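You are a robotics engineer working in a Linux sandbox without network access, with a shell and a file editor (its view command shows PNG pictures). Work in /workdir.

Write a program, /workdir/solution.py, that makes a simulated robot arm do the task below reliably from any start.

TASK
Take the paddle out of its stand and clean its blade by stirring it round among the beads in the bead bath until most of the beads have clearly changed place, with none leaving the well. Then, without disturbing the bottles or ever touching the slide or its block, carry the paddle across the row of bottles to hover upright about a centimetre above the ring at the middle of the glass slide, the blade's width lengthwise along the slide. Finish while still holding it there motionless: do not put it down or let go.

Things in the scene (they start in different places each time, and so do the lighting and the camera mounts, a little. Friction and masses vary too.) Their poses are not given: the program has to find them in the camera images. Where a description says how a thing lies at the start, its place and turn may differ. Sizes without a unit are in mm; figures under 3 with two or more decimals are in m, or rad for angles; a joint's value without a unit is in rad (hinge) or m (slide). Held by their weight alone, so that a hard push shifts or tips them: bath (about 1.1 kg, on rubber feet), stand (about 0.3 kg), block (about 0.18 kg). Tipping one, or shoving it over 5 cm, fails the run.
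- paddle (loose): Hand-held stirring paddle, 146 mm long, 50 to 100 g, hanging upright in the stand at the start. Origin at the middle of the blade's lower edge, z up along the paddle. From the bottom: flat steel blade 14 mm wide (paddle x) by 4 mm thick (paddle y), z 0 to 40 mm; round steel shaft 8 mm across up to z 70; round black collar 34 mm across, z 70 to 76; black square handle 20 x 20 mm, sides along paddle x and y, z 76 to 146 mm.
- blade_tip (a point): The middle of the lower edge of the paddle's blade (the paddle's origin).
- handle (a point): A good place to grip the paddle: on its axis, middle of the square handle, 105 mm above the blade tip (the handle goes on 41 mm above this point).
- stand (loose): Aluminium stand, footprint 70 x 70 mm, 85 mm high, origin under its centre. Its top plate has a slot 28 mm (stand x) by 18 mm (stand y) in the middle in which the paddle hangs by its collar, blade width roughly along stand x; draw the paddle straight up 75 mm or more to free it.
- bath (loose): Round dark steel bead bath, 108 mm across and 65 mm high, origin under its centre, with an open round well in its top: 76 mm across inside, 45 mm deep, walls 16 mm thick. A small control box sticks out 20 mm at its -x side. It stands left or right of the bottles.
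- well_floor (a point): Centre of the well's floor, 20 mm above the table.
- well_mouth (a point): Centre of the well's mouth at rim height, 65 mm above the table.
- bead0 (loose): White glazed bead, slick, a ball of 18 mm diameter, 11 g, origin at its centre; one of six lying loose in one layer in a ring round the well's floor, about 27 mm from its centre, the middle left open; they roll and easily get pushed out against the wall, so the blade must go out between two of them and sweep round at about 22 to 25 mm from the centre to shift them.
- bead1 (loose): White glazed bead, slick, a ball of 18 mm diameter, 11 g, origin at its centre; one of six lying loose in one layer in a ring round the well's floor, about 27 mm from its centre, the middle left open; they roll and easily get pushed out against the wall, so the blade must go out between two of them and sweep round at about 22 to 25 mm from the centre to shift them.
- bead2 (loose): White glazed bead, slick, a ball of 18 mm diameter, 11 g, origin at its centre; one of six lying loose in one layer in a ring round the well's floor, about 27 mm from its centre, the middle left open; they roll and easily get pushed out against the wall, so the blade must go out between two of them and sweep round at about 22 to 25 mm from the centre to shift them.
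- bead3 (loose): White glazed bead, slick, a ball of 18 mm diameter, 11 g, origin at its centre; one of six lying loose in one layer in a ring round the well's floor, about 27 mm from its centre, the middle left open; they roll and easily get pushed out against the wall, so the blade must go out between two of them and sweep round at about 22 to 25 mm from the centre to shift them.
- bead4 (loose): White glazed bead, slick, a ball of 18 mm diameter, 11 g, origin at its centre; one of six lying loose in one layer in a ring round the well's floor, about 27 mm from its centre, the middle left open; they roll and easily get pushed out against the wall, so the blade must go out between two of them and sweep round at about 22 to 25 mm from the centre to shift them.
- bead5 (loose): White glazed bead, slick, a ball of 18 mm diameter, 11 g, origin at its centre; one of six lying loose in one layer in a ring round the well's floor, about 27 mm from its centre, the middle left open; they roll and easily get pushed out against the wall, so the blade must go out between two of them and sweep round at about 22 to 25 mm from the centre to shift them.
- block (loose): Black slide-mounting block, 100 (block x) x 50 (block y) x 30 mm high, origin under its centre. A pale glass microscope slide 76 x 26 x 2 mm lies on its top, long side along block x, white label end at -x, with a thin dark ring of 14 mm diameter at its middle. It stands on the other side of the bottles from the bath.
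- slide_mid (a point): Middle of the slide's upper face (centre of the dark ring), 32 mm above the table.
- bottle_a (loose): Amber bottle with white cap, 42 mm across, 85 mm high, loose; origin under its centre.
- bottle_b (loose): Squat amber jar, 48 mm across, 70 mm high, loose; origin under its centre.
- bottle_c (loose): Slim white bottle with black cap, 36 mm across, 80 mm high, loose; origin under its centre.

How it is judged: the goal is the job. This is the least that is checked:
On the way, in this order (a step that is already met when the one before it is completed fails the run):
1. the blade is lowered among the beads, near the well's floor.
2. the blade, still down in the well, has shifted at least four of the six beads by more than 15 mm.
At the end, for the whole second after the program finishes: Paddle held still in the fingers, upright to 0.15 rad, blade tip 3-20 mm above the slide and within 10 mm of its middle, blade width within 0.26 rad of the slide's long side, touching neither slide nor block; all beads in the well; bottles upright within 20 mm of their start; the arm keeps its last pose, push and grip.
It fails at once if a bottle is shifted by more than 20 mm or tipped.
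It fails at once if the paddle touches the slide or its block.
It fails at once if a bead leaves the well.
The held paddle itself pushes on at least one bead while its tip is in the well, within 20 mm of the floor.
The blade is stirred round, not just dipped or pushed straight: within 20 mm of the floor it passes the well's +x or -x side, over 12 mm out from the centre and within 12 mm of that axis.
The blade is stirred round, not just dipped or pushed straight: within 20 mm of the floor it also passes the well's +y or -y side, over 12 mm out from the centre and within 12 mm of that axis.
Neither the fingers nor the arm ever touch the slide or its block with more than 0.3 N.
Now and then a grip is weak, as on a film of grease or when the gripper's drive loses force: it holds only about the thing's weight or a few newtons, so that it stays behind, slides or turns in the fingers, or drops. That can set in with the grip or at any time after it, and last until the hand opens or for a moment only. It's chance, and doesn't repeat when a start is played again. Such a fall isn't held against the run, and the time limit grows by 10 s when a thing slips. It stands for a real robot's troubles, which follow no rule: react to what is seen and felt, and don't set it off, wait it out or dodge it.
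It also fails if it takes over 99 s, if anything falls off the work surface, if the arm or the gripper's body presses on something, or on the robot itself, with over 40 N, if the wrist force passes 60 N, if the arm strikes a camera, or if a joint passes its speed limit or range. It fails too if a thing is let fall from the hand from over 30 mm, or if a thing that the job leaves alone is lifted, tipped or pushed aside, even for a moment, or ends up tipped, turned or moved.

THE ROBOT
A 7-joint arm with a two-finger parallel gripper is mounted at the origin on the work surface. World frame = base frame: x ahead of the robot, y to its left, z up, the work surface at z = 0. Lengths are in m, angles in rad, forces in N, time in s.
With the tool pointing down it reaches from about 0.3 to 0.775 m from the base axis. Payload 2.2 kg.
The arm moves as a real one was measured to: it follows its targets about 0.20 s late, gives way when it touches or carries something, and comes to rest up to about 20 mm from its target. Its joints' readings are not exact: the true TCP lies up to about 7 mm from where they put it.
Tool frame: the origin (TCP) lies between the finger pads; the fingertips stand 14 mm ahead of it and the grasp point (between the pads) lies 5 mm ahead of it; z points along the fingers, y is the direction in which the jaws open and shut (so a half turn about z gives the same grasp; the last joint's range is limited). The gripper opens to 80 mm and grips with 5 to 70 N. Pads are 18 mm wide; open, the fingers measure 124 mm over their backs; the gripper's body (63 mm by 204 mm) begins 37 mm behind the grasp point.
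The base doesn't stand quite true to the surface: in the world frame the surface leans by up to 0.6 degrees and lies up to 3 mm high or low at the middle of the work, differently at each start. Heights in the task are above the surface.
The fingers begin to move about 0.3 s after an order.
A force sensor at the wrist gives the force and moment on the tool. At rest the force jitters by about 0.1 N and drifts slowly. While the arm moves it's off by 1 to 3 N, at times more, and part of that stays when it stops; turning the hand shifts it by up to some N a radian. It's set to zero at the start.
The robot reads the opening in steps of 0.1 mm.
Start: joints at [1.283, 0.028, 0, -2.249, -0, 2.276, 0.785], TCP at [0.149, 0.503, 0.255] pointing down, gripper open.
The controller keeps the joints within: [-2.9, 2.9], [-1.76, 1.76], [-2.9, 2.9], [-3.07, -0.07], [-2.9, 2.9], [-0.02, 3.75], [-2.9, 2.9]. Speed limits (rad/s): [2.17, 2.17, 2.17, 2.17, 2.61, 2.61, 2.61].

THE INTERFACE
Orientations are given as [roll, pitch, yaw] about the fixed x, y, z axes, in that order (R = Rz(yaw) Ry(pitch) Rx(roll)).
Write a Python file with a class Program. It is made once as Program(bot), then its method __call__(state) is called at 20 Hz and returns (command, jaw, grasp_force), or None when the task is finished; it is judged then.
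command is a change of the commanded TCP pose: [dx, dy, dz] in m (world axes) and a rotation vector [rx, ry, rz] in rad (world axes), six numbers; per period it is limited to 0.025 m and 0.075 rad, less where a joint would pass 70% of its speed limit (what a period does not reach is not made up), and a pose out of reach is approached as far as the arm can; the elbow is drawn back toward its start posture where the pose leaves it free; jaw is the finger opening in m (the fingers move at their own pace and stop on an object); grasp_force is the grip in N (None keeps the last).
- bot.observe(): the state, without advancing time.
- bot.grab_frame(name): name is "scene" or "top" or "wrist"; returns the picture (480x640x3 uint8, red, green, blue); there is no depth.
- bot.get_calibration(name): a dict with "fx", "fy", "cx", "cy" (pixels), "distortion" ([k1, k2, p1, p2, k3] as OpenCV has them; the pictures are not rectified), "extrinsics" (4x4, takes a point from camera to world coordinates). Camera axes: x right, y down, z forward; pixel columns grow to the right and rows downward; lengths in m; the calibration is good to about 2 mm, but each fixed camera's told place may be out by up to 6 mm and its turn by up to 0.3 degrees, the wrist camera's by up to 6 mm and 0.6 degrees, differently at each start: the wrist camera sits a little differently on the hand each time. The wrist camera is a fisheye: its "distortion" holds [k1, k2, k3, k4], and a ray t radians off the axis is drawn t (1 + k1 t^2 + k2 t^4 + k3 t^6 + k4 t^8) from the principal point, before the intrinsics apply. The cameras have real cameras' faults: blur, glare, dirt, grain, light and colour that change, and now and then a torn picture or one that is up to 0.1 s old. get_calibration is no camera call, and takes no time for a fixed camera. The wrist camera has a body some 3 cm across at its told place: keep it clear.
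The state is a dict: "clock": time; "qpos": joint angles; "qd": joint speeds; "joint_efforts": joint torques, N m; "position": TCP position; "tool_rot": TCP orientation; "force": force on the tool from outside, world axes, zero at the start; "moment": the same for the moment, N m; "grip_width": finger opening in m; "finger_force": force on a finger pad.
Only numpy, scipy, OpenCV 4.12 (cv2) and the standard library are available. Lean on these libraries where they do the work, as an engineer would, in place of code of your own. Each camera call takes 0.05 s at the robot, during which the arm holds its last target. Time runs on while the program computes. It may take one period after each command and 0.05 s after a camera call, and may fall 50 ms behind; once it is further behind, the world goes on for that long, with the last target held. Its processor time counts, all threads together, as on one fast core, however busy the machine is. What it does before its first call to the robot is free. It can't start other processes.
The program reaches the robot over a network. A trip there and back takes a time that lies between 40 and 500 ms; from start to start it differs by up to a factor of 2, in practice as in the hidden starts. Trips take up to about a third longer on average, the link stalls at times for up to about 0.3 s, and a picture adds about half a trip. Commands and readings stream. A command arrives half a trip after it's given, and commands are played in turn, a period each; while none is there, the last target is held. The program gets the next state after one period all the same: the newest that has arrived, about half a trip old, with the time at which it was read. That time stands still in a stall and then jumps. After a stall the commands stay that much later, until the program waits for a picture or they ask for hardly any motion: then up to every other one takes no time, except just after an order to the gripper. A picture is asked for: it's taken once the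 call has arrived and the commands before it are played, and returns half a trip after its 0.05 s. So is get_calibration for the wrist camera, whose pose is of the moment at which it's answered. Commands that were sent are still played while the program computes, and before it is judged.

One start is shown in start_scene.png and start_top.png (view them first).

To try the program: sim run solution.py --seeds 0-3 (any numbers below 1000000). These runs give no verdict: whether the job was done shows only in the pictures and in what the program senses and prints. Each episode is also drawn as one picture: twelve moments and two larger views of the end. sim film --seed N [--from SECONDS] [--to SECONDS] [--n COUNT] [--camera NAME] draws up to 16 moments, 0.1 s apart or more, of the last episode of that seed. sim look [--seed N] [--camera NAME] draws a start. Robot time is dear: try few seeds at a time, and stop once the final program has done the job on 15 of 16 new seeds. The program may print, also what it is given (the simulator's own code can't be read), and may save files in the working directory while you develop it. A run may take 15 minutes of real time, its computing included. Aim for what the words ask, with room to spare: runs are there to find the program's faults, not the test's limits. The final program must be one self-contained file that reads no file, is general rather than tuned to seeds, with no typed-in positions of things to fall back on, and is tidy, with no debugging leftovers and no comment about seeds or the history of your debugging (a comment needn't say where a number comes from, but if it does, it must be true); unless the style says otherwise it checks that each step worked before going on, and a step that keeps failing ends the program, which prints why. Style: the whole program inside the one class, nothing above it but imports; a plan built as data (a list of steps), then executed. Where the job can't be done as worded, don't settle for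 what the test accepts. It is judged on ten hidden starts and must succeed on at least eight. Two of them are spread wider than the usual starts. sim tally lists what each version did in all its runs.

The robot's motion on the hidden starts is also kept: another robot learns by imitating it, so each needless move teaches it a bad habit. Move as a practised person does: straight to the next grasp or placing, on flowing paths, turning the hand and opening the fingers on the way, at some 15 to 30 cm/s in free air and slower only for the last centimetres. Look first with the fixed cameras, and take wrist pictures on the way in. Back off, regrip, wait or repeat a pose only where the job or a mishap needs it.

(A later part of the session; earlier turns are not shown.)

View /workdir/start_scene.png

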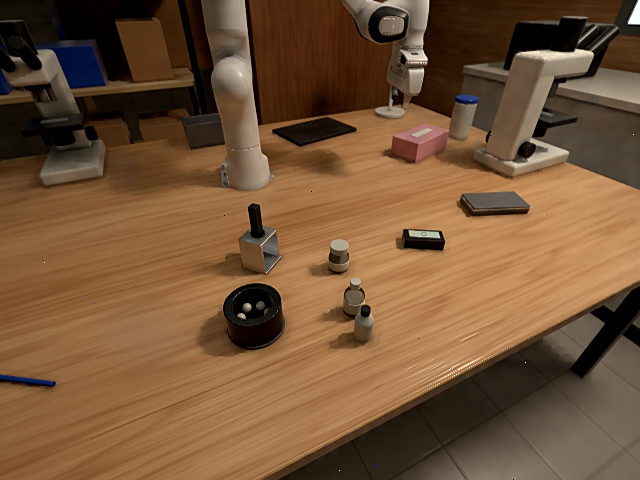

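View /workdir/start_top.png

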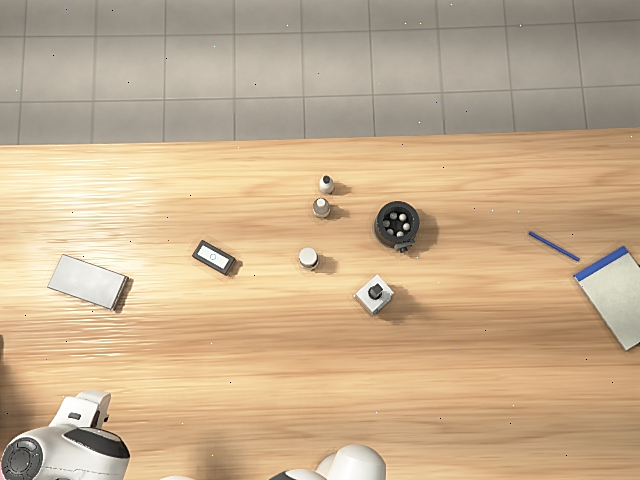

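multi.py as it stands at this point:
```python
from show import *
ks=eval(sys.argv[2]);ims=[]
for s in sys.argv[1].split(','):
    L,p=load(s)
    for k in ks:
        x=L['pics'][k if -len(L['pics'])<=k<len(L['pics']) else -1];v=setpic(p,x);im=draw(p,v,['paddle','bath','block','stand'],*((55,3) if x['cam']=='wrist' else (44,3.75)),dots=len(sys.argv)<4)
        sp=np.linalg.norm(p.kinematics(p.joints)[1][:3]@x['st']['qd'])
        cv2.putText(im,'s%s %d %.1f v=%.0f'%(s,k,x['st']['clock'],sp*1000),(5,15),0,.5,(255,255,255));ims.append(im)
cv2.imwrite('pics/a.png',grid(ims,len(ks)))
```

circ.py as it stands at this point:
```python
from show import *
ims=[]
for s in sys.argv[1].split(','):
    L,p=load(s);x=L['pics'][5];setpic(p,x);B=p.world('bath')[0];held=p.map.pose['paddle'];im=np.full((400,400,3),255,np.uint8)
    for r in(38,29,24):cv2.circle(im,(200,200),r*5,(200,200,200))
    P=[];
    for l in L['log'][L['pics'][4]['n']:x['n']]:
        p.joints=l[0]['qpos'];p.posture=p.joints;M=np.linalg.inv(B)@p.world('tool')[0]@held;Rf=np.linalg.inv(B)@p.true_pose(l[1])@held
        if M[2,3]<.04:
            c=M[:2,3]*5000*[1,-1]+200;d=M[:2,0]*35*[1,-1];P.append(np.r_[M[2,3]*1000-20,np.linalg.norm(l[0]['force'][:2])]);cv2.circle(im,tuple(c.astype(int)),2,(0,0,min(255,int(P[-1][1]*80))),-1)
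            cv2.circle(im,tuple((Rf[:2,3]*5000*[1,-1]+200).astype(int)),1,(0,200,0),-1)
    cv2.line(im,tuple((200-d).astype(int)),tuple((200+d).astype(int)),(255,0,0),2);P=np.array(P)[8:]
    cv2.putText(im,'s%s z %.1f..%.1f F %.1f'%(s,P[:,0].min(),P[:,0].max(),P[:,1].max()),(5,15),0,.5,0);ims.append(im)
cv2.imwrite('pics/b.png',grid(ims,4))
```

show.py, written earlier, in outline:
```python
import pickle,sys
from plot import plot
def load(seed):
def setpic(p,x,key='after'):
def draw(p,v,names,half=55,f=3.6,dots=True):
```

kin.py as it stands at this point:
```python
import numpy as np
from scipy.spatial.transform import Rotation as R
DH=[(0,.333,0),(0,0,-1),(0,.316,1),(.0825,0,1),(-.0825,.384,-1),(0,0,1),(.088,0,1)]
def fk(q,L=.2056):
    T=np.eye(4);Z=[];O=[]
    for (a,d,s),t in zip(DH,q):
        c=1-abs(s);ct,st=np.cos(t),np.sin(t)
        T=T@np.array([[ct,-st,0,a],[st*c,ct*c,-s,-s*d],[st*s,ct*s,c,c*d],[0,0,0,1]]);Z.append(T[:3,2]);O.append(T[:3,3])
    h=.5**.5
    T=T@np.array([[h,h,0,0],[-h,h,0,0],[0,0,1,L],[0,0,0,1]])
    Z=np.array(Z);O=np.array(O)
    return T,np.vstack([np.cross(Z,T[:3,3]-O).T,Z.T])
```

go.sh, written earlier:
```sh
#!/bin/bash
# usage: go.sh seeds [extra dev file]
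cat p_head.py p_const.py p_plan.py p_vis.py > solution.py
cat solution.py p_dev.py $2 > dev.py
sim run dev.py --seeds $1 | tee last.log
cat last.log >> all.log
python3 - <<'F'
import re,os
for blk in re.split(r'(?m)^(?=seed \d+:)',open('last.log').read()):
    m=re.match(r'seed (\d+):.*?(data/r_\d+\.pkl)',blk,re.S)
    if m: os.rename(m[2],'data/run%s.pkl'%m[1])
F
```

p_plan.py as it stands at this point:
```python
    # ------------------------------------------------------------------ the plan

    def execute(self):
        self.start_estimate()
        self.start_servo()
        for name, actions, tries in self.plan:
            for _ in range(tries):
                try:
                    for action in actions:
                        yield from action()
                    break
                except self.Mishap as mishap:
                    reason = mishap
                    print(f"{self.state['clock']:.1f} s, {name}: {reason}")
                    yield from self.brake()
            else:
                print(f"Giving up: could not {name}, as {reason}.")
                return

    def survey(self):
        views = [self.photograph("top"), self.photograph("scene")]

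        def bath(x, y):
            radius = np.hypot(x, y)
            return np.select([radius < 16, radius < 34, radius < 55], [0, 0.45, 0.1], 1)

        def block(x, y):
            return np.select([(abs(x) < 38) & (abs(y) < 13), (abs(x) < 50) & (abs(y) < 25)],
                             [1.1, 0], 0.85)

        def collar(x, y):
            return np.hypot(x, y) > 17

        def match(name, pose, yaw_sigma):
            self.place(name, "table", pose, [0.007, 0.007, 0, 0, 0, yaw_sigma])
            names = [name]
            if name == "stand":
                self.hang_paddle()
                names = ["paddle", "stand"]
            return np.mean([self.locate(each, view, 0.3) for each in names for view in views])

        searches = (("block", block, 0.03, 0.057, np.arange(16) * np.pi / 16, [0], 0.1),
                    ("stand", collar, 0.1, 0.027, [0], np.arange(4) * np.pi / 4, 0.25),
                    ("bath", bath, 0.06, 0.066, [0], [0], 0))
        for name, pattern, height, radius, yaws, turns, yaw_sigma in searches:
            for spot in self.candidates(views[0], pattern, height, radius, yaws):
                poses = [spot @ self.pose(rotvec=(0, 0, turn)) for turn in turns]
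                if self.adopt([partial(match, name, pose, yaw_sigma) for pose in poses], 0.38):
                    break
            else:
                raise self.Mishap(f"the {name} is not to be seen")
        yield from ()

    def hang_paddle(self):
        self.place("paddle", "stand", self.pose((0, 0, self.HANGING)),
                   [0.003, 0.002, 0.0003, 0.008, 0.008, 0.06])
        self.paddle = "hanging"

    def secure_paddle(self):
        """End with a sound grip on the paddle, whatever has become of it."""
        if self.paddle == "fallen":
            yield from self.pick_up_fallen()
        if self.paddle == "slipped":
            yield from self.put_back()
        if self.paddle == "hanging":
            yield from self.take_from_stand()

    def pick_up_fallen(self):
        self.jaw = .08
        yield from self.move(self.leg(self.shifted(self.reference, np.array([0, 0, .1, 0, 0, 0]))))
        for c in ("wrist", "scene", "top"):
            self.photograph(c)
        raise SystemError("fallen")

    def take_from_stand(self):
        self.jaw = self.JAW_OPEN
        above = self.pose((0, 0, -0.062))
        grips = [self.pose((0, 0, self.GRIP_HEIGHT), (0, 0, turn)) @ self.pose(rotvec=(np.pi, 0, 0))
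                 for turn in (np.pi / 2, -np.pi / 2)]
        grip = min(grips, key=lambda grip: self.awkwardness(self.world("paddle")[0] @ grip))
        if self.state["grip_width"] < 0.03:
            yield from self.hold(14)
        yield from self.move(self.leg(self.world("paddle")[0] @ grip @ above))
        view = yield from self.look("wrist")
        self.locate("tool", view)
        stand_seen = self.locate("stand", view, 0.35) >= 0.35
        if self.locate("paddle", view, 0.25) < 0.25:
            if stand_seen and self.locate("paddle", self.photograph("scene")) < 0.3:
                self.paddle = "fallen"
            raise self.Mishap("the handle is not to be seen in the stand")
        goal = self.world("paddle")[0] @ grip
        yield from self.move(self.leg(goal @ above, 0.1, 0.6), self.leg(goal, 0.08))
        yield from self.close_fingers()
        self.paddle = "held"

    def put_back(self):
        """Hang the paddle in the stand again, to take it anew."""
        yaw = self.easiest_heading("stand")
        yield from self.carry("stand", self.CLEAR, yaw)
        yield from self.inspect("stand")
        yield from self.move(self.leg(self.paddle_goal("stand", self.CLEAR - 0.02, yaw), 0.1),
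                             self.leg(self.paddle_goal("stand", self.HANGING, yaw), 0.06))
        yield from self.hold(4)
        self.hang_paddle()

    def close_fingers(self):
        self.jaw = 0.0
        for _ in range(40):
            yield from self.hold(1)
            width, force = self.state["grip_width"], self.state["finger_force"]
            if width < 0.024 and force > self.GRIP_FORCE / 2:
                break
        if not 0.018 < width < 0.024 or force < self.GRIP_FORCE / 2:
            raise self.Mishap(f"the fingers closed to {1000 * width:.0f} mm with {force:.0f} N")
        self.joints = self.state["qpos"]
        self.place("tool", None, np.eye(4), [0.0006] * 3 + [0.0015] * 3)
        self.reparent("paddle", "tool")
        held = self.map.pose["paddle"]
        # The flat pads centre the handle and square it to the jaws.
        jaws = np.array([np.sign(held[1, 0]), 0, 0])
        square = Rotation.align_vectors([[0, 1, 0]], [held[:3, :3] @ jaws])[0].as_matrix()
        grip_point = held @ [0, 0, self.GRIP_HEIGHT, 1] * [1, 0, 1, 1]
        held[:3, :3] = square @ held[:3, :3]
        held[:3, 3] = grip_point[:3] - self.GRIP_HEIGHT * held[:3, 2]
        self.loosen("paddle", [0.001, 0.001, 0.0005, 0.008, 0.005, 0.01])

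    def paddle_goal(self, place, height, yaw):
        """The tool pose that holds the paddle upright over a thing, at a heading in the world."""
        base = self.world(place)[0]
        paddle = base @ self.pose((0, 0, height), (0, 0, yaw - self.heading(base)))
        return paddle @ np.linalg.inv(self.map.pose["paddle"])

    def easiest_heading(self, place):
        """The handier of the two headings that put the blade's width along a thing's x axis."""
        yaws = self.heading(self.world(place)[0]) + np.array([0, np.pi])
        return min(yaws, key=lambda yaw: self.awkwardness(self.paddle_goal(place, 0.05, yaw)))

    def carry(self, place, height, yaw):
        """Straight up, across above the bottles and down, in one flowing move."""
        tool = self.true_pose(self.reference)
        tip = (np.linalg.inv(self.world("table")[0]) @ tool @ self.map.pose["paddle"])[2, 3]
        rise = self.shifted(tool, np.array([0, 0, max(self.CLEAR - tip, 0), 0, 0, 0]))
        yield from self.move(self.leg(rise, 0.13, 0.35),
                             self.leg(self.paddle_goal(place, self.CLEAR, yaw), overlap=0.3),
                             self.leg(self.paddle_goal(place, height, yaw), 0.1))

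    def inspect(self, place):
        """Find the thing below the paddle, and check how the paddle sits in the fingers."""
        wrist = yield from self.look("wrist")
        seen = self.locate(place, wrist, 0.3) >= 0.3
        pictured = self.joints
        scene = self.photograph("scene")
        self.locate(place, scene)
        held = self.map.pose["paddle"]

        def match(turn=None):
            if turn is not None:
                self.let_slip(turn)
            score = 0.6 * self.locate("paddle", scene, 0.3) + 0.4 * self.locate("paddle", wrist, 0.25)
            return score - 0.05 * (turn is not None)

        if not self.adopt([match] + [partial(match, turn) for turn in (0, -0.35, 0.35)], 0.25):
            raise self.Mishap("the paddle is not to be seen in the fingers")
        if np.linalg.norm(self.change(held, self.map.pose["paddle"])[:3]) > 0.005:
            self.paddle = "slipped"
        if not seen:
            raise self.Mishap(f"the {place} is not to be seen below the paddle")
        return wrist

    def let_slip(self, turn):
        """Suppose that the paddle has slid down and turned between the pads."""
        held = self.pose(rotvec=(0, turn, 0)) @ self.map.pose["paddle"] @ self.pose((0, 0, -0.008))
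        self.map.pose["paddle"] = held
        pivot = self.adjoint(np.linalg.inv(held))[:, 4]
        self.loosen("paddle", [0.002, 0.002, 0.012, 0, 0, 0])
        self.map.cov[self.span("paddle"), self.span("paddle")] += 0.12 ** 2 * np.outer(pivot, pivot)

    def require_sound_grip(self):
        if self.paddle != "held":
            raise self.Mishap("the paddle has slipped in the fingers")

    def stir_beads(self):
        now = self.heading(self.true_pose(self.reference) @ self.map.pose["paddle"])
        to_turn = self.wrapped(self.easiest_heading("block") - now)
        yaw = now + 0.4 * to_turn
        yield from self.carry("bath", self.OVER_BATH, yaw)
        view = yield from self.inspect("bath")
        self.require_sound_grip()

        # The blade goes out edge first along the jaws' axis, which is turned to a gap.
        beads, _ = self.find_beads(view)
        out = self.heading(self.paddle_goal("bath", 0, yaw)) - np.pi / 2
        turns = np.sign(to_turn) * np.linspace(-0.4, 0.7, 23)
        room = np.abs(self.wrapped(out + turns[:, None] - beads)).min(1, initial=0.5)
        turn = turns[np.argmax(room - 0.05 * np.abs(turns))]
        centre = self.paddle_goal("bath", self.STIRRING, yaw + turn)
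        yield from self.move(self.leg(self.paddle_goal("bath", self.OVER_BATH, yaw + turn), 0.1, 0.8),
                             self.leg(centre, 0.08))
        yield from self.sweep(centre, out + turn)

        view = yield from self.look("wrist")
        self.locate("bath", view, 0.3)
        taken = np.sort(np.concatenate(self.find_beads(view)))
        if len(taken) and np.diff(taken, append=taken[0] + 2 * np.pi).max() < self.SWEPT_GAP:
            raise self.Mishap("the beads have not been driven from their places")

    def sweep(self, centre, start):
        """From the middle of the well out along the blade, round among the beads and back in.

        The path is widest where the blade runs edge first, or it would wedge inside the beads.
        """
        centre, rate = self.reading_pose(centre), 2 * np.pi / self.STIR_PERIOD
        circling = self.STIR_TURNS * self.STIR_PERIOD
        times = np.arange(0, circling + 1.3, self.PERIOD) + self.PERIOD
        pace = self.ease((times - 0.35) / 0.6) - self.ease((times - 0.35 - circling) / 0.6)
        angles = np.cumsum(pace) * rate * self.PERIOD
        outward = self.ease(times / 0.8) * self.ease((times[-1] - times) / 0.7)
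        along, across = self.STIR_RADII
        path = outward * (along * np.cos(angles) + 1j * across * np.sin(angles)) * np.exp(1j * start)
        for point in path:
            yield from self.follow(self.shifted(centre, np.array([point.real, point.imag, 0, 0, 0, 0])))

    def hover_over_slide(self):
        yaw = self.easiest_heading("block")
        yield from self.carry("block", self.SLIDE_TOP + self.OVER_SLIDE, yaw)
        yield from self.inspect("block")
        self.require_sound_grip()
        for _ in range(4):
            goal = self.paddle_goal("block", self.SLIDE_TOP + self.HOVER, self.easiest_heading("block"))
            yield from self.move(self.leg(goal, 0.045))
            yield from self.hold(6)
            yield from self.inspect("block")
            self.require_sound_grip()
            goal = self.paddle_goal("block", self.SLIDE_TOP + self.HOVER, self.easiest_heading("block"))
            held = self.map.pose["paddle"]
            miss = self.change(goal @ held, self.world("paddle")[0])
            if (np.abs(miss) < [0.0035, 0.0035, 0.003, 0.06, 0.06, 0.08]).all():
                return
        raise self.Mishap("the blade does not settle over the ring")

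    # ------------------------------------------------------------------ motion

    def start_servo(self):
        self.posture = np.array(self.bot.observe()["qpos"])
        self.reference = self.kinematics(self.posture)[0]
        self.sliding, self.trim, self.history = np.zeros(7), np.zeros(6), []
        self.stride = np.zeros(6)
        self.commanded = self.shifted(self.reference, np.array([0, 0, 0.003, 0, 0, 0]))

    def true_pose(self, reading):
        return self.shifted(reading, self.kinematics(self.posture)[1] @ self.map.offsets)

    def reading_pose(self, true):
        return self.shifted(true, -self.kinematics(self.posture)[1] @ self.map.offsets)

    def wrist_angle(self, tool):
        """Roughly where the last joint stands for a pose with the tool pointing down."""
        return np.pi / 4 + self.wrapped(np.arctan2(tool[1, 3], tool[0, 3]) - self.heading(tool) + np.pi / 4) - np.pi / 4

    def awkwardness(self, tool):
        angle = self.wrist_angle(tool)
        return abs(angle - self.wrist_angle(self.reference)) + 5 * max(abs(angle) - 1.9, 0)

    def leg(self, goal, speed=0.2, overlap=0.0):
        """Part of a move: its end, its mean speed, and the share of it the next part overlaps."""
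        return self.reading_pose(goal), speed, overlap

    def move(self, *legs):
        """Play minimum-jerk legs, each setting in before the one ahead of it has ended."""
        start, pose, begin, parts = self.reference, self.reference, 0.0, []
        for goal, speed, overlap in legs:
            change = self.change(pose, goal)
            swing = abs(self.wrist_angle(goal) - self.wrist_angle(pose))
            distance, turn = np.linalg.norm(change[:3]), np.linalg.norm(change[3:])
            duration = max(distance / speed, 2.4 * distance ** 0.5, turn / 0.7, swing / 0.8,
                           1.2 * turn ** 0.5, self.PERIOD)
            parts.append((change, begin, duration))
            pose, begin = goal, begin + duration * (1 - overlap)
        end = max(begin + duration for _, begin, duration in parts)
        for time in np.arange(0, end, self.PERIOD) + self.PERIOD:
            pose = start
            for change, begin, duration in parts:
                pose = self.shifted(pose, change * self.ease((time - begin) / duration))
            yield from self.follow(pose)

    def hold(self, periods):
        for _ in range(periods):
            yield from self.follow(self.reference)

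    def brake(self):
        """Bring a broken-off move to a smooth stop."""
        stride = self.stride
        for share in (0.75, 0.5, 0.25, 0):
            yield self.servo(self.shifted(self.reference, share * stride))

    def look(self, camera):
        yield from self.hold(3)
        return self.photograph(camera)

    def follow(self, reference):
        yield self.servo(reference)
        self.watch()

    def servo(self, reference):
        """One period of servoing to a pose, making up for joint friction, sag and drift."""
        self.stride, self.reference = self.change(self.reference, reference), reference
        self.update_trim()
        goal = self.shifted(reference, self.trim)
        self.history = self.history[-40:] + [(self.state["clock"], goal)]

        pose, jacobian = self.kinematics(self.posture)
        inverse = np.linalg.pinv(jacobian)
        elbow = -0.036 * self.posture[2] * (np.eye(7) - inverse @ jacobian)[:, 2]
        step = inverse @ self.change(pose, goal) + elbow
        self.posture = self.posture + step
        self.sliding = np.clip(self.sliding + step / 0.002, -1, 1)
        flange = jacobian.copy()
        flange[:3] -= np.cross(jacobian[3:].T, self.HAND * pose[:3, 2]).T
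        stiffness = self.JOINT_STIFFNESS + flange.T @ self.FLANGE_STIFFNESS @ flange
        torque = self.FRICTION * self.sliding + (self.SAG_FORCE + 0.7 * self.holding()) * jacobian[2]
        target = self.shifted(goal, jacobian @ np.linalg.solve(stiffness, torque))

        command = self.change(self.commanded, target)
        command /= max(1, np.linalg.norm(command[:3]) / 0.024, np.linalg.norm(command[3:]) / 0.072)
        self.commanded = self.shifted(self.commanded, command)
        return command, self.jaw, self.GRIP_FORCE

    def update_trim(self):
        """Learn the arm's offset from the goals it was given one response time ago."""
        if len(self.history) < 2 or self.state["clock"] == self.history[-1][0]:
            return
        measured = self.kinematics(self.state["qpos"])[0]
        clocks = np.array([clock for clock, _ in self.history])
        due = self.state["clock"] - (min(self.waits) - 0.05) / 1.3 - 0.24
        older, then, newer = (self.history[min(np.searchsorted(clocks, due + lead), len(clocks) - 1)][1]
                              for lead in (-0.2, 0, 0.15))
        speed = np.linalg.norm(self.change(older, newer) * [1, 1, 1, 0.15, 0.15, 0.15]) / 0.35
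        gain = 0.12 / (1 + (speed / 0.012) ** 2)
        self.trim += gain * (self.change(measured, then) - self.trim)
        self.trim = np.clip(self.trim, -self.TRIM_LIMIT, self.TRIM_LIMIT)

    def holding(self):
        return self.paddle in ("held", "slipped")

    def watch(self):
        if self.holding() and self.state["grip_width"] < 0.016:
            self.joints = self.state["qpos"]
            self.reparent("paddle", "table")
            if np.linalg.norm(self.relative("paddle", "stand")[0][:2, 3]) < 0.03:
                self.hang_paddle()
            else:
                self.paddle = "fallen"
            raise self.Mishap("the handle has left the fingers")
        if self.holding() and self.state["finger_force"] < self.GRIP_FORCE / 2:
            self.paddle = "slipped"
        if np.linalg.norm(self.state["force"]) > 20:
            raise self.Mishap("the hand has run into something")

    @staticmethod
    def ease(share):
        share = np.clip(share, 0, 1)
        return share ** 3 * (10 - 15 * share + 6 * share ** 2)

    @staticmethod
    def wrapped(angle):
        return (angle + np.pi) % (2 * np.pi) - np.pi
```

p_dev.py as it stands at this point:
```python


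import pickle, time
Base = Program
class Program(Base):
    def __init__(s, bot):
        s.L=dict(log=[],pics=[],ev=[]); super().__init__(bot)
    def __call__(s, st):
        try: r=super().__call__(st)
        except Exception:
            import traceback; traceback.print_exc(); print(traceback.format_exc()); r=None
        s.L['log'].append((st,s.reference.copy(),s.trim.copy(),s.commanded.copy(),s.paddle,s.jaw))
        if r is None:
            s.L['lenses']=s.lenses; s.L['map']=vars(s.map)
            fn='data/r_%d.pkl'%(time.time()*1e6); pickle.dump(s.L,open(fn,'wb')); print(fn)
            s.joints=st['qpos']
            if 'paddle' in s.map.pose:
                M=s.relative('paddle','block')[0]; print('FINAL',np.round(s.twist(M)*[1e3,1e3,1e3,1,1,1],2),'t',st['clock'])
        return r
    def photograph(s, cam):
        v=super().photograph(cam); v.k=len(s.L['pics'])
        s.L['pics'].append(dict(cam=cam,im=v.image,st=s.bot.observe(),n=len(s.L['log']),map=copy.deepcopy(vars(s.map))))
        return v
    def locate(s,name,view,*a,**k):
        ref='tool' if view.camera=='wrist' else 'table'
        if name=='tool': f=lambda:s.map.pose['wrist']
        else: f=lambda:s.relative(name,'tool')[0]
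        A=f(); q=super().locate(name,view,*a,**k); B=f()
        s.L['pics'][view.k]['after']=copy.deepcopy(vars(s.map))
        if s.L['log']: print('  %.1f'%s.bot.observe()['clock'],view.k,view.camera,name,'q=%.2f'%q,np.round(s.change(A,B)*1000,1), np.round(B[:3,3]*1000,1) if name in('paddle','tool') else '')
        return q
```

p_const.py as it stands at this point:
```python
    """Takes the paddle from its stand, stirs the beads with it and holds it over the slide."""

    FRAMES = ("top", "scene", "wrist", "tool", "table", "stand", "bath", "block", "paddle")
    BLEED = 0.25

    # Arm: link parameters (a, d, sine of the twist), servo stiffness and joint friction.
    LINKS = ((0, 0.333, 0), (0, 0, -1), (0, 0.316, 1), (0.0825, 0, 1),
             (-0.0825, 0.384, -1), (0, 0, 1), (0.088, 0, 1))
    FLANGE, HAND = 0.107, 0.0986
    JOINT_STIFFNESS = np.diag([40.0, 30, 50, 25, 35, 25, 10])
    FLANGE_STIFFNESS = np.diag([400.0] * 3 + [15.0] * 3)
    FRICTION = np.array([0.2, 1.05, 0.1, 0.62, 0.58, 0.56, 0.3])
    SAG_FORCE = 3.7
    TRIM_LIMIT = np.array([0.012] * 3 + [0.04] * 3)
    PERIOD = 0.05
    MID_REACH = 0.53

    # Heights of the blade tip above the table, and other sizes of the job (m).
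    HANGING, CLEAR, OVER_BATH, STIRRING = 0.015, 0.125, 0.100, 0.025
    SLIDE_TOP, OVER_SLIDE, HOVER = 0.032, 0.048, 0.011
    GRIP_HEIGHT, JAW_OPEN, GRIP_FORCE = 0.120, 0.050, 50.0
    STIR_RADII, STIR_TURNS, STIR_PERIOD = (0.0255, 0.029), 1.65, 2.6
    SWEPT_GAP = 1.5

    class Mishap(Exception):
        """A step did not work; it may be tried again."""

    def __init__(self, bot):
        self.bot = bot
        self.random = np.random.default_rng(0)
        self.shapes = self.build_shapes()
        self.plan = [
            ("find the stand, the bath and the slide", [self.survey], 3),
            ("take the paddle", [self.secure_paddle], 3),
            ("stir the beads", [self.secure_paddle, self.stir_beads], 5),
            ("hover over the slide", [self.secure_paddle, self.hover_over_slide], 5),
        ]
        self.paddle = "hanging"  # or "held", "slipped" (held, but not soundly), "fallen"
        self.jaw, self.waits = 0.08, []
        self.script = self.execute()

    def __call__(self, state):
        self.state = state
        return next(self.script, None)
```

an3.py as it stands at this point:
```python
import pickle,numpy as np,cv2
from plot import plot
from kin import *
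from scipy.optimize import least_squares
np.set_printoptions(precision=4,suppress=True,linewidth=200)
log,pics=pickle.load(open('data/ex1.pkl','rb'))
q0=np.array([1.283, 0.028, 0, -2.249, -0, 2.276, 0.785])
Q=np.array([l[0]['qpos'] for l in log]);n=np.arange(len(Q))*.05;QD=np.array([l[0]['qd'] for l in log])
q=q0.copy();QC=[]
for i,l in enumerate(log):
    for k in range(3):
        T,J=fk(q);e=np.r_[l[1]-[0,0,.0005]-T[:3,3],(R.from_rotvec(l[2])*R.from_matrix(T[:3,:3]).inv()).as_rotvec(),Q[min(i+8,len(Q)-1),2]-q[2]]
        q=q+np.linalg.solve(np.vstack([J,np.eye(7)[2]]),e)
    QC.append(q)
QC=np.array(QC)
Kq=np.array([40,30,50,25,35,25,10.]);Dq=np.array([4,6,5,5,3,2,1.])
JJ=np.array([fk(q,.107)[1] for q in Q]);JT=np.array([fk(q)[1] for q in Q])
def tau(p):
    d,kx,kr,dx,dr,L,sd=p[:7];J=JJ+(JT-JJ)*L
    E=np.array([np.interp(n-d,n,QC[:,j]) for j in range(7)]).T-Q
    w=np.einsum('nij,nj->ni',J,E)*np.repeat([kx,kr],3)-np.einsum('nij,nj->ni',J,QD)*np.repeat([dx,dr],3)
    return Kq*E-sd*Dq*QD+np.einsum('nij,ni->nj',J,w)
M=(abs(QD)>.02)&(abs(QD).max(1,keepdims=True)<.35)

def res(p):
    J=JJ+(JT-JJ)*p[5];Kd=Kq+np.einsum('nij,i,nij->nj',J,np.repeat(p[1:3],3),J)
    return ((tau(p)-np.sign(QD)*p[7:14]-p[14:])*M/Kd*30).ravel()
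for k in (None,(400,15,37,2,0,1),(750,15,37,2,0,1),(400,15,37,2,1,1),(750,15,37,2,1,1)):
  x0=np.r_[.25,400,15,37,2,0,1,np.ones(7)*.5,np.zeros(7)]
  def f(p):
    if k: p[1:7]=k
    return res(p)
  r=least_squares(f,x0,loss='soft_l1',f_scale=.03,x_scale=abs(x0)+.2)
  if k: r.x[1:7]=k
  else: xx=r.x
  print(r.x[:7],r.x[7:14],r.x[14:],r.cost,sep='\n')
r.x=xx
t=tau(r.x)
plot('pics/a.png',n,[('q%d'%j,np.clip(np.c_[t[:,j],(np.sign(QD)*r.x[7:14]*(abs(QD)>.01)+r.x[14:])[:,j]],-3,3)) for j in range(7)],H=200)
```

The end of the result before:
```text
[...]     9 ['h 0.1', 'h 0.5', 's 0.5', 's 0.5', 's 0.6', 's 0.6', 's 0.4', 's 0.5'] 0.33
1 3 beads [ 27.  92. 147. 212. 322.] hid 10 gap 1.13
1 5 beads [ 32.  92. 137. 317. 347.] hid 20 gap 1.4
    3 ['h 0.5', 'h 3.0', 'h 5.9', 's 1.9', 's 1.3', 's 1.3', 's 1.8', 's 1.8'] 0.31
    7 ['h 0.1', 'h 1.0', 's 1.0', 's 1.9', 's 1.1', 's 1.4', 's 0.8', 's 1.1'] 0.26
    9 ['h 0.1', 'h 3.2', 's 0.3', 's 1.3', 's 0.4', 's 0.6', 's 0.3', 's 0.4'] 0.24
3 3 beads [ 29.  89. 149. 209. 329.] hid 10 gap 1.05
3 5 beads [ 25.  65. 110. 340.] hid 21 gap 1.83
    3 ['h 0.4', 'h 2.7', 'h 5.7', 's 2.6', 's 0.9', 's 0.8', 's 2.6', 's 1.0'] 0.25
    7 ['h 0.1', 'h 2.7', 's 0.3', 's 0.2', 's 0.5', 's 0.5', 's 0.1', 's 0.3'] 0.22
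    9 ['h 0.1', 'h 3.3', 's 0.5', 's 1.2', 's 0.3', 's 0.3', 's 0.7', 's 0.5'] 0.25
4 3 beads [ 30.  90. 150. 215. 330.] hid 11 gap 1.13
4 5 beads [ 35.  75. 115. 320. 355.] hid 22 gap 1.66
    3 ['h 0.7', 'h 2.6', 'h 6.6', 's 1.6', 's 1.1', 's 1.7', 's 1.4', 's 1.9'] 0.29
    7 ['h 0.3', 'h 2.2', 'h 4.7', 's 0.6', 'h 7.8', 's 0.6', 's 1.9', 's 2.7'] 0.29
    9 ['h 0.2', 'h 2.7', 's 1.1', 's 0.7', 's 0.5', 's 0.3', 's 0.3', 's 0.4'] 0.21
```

```bash
cd /workdir; python3 - <<'E'
s=open('p_plan.py').read()
s=s.replace("yaw)) - np.pi / 2","yaw)) + np.pi / 2").replace("0.05 * (turn is not None)","0.02 * (turn is not None)")
s=s.replace("""        if not self.adopt([match] + [partial(match, turn) for turn in (0, -0.35, 0.35)], 0.25):
""","""        trials = [match] + [partial(match, turn) for turn in (0, -0.35, 0.35)]
        if not (self.adopt(trials[:2], 0.47) or self.adopt(trials, 0.25)):
""").replace("        pictured = self.joints\n","")
open('p_plan.py','w').write(s)
E
sed -i 's/0.029), 1.65/0.029), 1.8/' p_const.py
python3 - <<'E'
s=open('/workdir/p_dev.py').read()
s=s.replace("if s.L['log']: print(","if s.L['log'] and not getattr(s,'quiet',0): print(")
s+='''    def adopt(s,trials,needed):
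        s.quiet=1; sc=[]
        def w(t):
            sc.append(t()); return sc[-1]
        A=s.map.pose.get('paddle'); r=super().adopt([partial(w,t) for t in trials],needed); s.quiet=0
        s.L['pics'][-1]['after']=copy.deepcopy(vars(s.map))
        print('   adopt',np.round(sc,2),r,np.round(s.change(A,s.map.pose['paddle'])*1000,1) if s.L['log'] else '')
        return r
    def find_beads(s,v):
        b,h=super().find_beads(v);t=np.sort(np.r_[b,h]);print('   beads',np.sort(np.degrees(b-s.heading(s.world('tool')[0])+np.pi/2)%360).round(),'gap %.2f'%np.diff(t,append=t[0]+2*np.pi).max());return b,h
np.set_printoptions(suppress=True,linewidth=200)
'''
open('/workdir/p_dev.py','w').write(s)
E
./go.sh 2,5,6,7 || true
```

```text
seed 2: ran (23.29 s, 0.5 s of it while the program computed)
  peaks (forces smoothed over 0.04 s; joint_speed as a share of its limit): {'wrist_N': 1.82, 'joint_speed': 0.49}
  printed:
       adopt [0.74] True 
       adopt [0.68 0.48 0.49 0.65] True 
       adopt [0.57] True 
      5.0 2 wrist tool q=0.55 [ 4.1 -1.2 -0.6  2.3  0.8 -1.9] [ 71.3   6.8 -78.9]
      5.0 2 wrist stand q=0.56 [-5.1  7.7 -1.4 -7.7  1.5 12.2] 
      5.0 2 wrist paddle q=0.32 [  0.3   0.5  -0.1  -5.4  -0.5 -13.9] [ -8.9   7.4 180.8]
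      8.8 3 wrist bath q=0.40 [ 1.5 -0.4 -0.1  0.2  0.5  0.2] 
      9.1 4 scene bath q=0.63 [-0.1 -0.   0.   0.2  0.1  0.1] 
       adopt [0.57 0.55] True [ 1.1  0.4 -0.6 -2.6  0.6 -1.9]
       beads [ 15.  70. 140. 195. 315.] gap 1.22
      16.6 5 wrist bath q=0.41 [-0.7 -0.2 -0.7 -0.9 -0.7  0.6] 
       beads [137. 167. 197. 332.] gap 2.88
      19.6 6 wrist block q=0.60 [-2.7 -0.3  0.8  1.9 -1.2  5.4] 
      19.9 7 scene block q=0.68 [ 0.1  0.1  0.1  0.1 -0.  -0.5] 
       adopt [0.65 0.63] True [-0.7  0.  -0.3 -0.5 -4.6  1.6]
      21.6 8 wrist block q=0.61 [ 0.3 -0.1  1.2  1.  -0.2  0.9] 
      21.9 9 scene block q=0.69 [ 0.   0.1  0.1  0.  -0.1 -0.4] 
       adopt [0.62 0.6 ] True [-0.2 -0.  -0.   0.2 -1.5  0.1]
    data/r_1799219969439146.pkl
    FINAL [-1.   -0.29 44.12  0.    0.    0.  ] t 21.25
seed 5: ran (25.37 s, 0.47 s of it while the program computed)
  peaks (forces smoothed over 0.04 s; joint_speed as a share of its limit): {'wrist_N': 1.8, 'joint_speed': 0.41}
  printed:
       adopt [0.79] True 
       adopt [0.64 0.67 0.45 0.47] True 
       adopt [0.63] True 
      5.1 2 wrist tool q=0.68 [-3.7 -1.6 -3.5  3.  -1.9 -2.6] [ 63.5   6.3 -81.8]
      5.1 2 wrist stand q=0.58 [ 8.2 -4.1  0.4  3.   2.6 15.9] 
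      5.2 2 wrist paddle q=0.59 [ 0.4 -0.6 -0.5  3.9  2.8 28.9] [  9.1  -3.  182.2]
      9.4 3 wrist bath q=0.48 [ 0.9 -2.7 -0.9  2.3  0.5  1.5] 
      9.8 4 scene bath q=0.71 [ 0.   0.   0.  -0.2  0.1  0.1] 
       adopt [0.61 0.56] True [-1.1  0.7 -0.2 -0.6  4.5 -3.3]
       beads [  4.  79. 134. 184. 234. 304.] gap 1.31
      17.5 5 wrist bath q=0.39 [-3.6  1.2 -0.2  0.8 -0.7 -2.7] 
       beads [ 20. 145. 190.] gap 2.18
      21.4 6 wrist block q=0.65 [ 2.   0.6 -0.9 -0.4  3.4  0.4] 
      21.8 7 scene block q=0.69 [-0.   0.2  0.2  1.1  0.2 -0. ] 
       adopt [0.65 0.63] True [ 0.2 -0.2 -0.3  2.4  3.   4.6]
      23.5 8 wrist block q=0.62 [-0.2  0.8 -0.1 -0.2  0.5  1.3] 
      23.9 9 scene block q=0.66 [-0.   0.1  0.1  0.7  0.2 -0.1] 
       adopt [0.63 0.6 ] True [-0.  -0.1 -0.1  1.2 -0.9  4. ]
    data/r_1799219974675759.pkl
    FINAL [-0.5   0.44 42.02  0.01  0.   -0.  ] t 23.1083
seed 6: ran (24.21 s, 0.58 s of it while the program computed)
  peaks (forces smoothed over 0.04 s; joint_speed as a share of its limit): {'wrist_N': 4.03, 'joint_speed': 0.46}
  printed:
       adopt [0.73] True 
       adopt [0.65 0.67 0.56 0.44] True 
       adopt [0.65] True 
      4.3 2 wrist tool q=0.62 [ 0.2 -2.2  3.4 -0.2  0.5  0.5] [ 67.3   5.7 -74.9]
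      4.3 2 wrist stand q=0.52 [ -3.3   7.8  -7.1 -13.2   1.6  14.5] 
      4.3 2 wrist paddle q=0.48 [  1.    0.3   0.8   1.1  -3.1 110.3] [ -5.6   6.8 176.3]
      8.8 3 wrist bath q=0.43 [ 0.8 -1.8 -0.8  1.6 -1.   1.4] 
      9.1 4 scene bath q=0.73 [-0.1  0.1 -0.1  0.4 -0.   0. ] 
       adopt [0.6  0.57] True [-0.2 -0.2  0.  -0.6  1.7  3.7]
       beads [ 21. 146. 201. 246. 311.] gap 2.18
      16.6 5 wrist bath q=0.40 [ 1.5 -1.   1.3 -0.   2.   0.4] 
       beads [141. 186. 356.] gap 2.53
      20.7 6 wrist block q=0.57 [-3.1 -2.5  0.9  3.3 -1.8  1.8] 
      20.9 7 scene block q=0.69 [0.  0.2 0.2 0.7 0.2 0.1] 
       adopt [0.6  0.56] True [-0.7  0.2 -0.1 -0.7 -5.9  6. ]
      22.5 8 wrist block q=0.60 [ 0.1 -0.2  0.6  0.3 -0.   1. ] 
      22.8 9 scene block q=0.70 [-0.   0.1  0.1  0.6  0.1  0.3] 
       adopt [0.61 0.59] True [-0.2  0.   0.1 -0.3 -1.1  3.4]
    data/r_1799219971954999.pkl
    FINAL [-1.09  0.3  42.52  0.    0.   -0.  ] t 22.2833
seed 7: ran (23.95 s, 0.61 s of it while the program computed)
  peaks (forces smoothed over 0.04 s; joint_speed as a share of its limit): {'wrist_N': 4.53, 'joint_speed': 0.38}
  printed:
       adopt [0.72] True 
       adopt [0.72 0.51 0.52 0.71] True 
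       adopt [0.55] True 
      4.5 2 wrist tool q=0.69 [ 0.3  1.4  0.7 -1.3 -0.1  0.5] [ 67.4   9.4 -77.6]
      4.5 2 wrist stand q=0.61 [  1.7  10.9  -4.9 -11.3   6.8  11.8] 
      4.5 2 wrist paddle q=0.51 [ 1.   1.   0.7 -4.4 -3.5 11.8] [ -0.8  11.8 178. ]
      8.8 3 wrist bath q=0.49 [ 0.6  5.1 -1.5 -2.1  0.7  3.2] 
      9.1 4 scene bath q=0.46 [ 0.1  0.   0.  -1.1  0.4 -0. ] 
       adopt [0.61 0.54] True [ 0.9 -0.3 -0.5 -3.9 -6.  -6.3]
       beads [ 23.  78. 133. 198. 323.] gap 1.13
      16.7 5 wrist bath q=0.49 [-3.2 -0.6 -0.5  0.5 -0.8 -0.5] 
       beads [145. 175. 325.] gap 3.14
      20.4 6 wrist block q=0.61 [ 0.4  0.9 -0.1 -1.   0.6  3. ] 
      20.6 7 scene block q=0.77 [-0.1  0.1  0.2  0.6  0.   0. ] 
       adopt [0.59 0.57] True [-0.1 -0.3 -0.1  3.1  0.3  0.1]
      22.3 8 wrist block q=0.64 [-0.1  0.   0.3  0.1 -0.2  1.5] 
      22.5 9 scene block q=0.75 [-0.   0.   0.1  0.4 -0.  -0.2] 
       adopt [0.55 0.54] True [-0.  -0.   0.   0.9  0.4 -0.6]
    data/r_1799219972367695.pkl
    FINAL [-0.52  0.64 41.96 -0.    0.   -3.14] t 22.025
seed 2 drawn, picture: /workdir/pics/film_22_2.png
seed 5 drawn, picture: /workdir/pics/film_22_5.png
seed 6 drawn, picture: /workdir/pics/film_22_6.png
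seed 7 drawn, picture: /workdir/pics/film_22_7.png
4 run
```

```bash
cd /workdir; python3 multi.py 2,5,6,7 "[2,3,5,8,9]"; python3 circ.py 2,5,6,7
```

View /workdir/pics/a.png

View /workdir/pics/b.png

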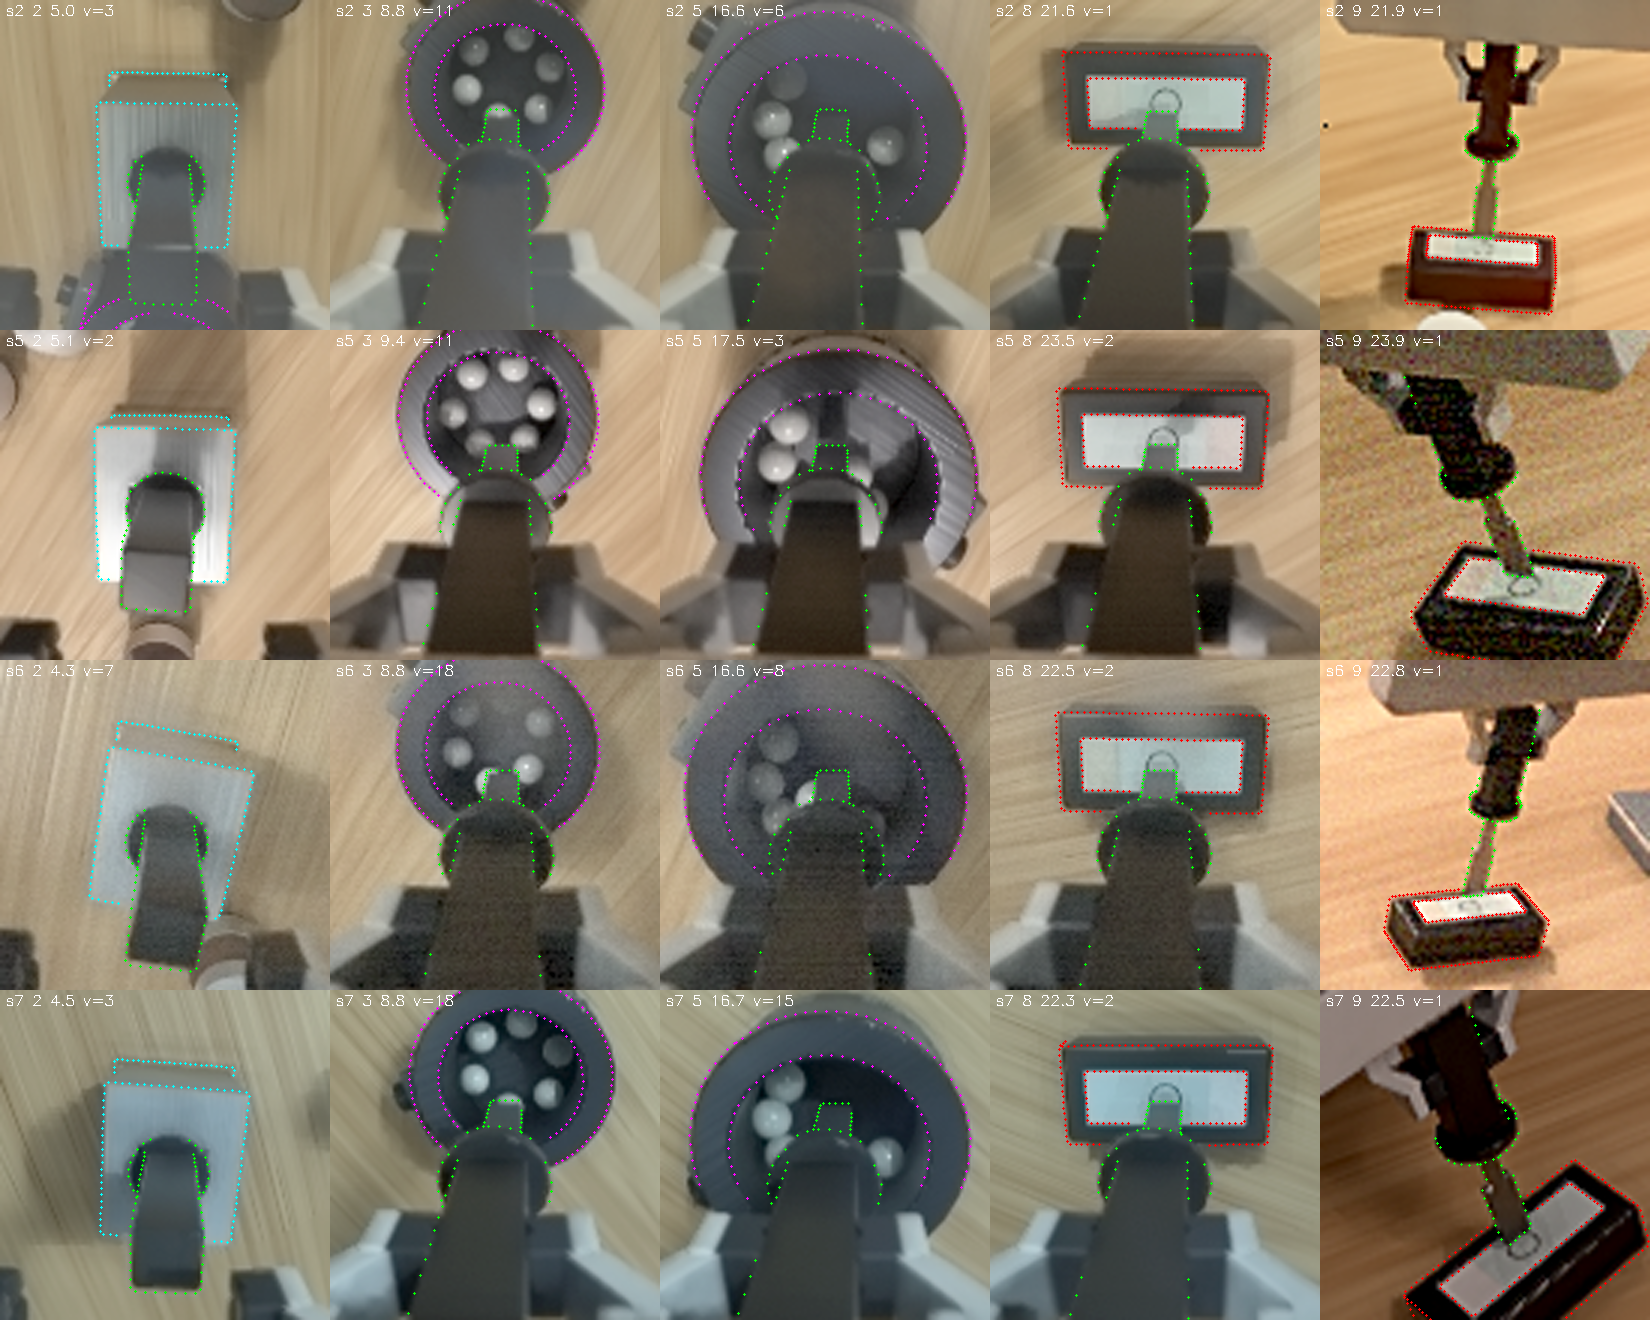

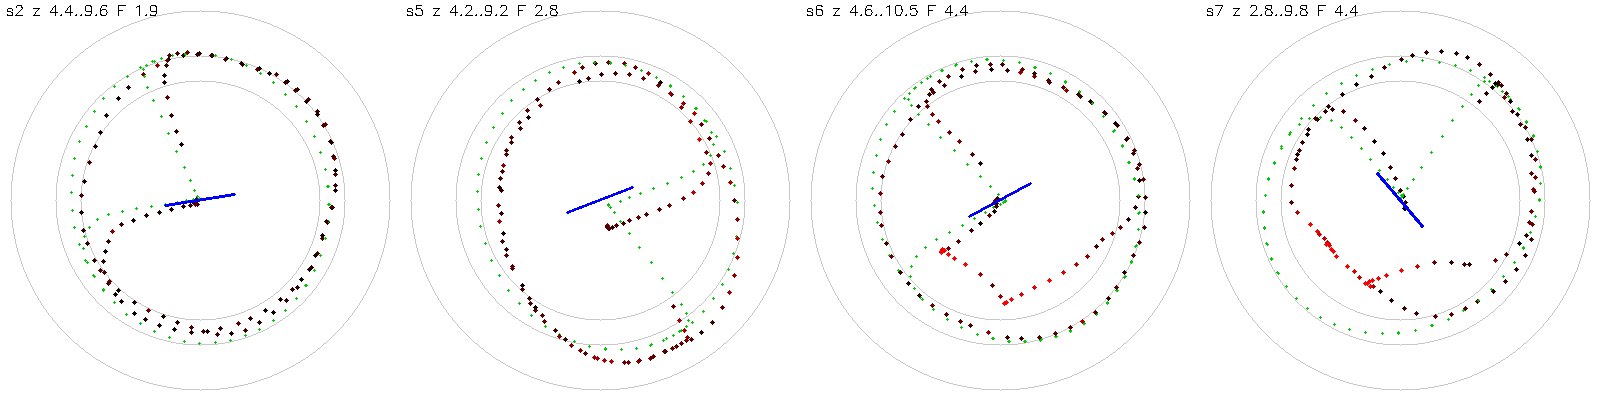

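```bash
cd /workdir; cat > an4.py <<'E'
from show import *
from kin import fk,R
from scipy.optimize import least_squares
Kq=np.array([40,30,50,25,35,25,10.]);Dq=np.array([4,6,5,5,3,2,1.])
for s in sys.argv[1].split(','):
    L,p=load(s);log=L['log'][:-1]
    Q=np.array([l[0]['qpos'] for l in log]);QD=np.array([l[0]['qd'] for l in log]);t=np.array([l[0]['clock'] for l in log]);n=np.arange(len(t))*.05
    JJ=np.array([fk(q,.107)[1] for q in Q]);JT=np.array([fk(q)[1] for q in Q]);TT=[fk(q)[0] for q in Q]
    T0=fk(np.array([1.283, 0.028, 0, -2.249, -0, 2.276, 0.785]))[0];off=T0[:3,3]-(TT[0][:3,3]+[0,0,.003]);Ro=T0[:3,:3]@TT[0][:3,:3].T
    if s==sys.argv[1][0]: print('start offset',off,R.from_matrix(Ro).as_rotvec())
    C=np.array([l[3][:3,3]+off for l in log]);CR=R.from_matrix([l[3][:3,:3]@TT[0][:3,:3].T@T0[:3,:3] for l in log]);MR=R.from_matrix([T[:3,:3] for T in TT]);P=np.array([T[:3,3] for T in TT])
    CV=(CR*R.from_euler('x',np.pi).inv()).as_rotvec();Ji=np.array([np.linalg.pinv(J) for J in JT]);hold=np.array([l[4] in(True,'held') for l in log])
    ok=np.ones(len(t),bool)
    for i in np.where(np.diff(t)>.12)[0]: ok[max(i-5,0):i+10]=0
    ok&=np.linalg.norm([l[0]['force'] for l in log],axis=1)<2.2
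    def tau(x):
        I=lambda A:np.array([np.interp(n-x[0],n,a) for a in A.T]).T
        e=np.c_[I(C)-P,(R.from_rotvec(I(CV))*R.from_euler('x',np.pi)*MR.inv()).as_rotvec()];E=np.einsum('nij,nj->ni',Ji,e)
        w=np.einsum('nij,nj->ni',JJ,E)*np.repeat([400,15],3)-np.einsum('nij,nj->ni',JJ,QD)*np.repeat([37,2],3)
        return Kq*E-Dq*QD+np.einsum('nij,ni->nj',JJ,w)-JT[:,2]*(x[1]+.7*hold)[:,None]
    M=(abs(QD)>.02)&(abs(QD).max(1,keepdims=True)<.35)&ok[:,None]
    r=least_squares(lambda x:np.r_[((tau(x)-np.sign(QD)*x[2:9]-x[9:])*M/[3,3,3,2,1,1,.7]).ravel(),x[10]*3,x[12]*.1],np.r_[.3,3.7,np.ones(7)*.5,np.zeros(7)],loss='soft_l1',f_scale=.03,x_scale=.3)
    w=[x['st']['clock'] for x in L['pics'][:2]]
    print(s,r.x[:2],r.x[2:9],r.x[9:],'%.3f'%r.cost,'wait',round(w[1]-w[0],3))
E
python3 an4.py 0,1,3,4,2,5,6,7
```

```text
start offset [ 0.001  0.002 -0.   ] [ 0.006 -0.002  0.   ]
0 [0.4   2.902] [ 0.069  1.105 -0.603  0.634  0.653  0.668  0.341] [ 0.119  0.     0.033  0.138  0.167  0.03  -0.034] 2.108 wait 0.392
1 [0.298 3.058] [ 0.575  1.109 -0.182  0.654  0.62   0.641  0.34 ] [ 0.569 -0.004 -0.284  0.122  0.407  0.052 -0.036] 2.417 wait 0.25
3 [0.349 3.434] [ 0.334  1.169 -0.236  0.751  0.382  0.642  0.352] [ 0.404  0.001 -0.507  0.055  0.128  0.053 -0.019] 2.010 wait 0.333
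4 [0.285 3.3  ] [-0.121  1.184 -0.628  0.767  0.661  0.636  0.334] [-0.01   0.002  0.088  0.048  0.23   0.066 -0.038] 2.981 wait 0.25
2 [0.339 3.16 ] [ 0.119  1.106 -0.503  0.47   0.767  0.66   0.333] [ 0.252 -0.001 -0.059  0.007  0.295  0.049 -0.041] 3.318 wait 0.3
5 [0.388 3.049] [ 0.436  1.241 -0.359  0.721  0.348  0.651  0.342] [ 0.215  0.002 -0.231  0.127  0.23   0.093 -0.016] 2.493 wait 0.375
6 [0.323 3.748] [-0.042  0.824 -0.819  0.288  0.365  0.645  0.299] [ 0.182 -0.     0.23  -0.163 -0.107  0.032 -0.034] 4.512 wait 0.25
7 [0.296 3.774] [ 0.703  0.933 -0.552  0.977  0.302  0.646  0.399] [ 0.922  0.006 -0.221  0.274  0.256  0.027  0.02 ] 4.952 wait 0.242
```

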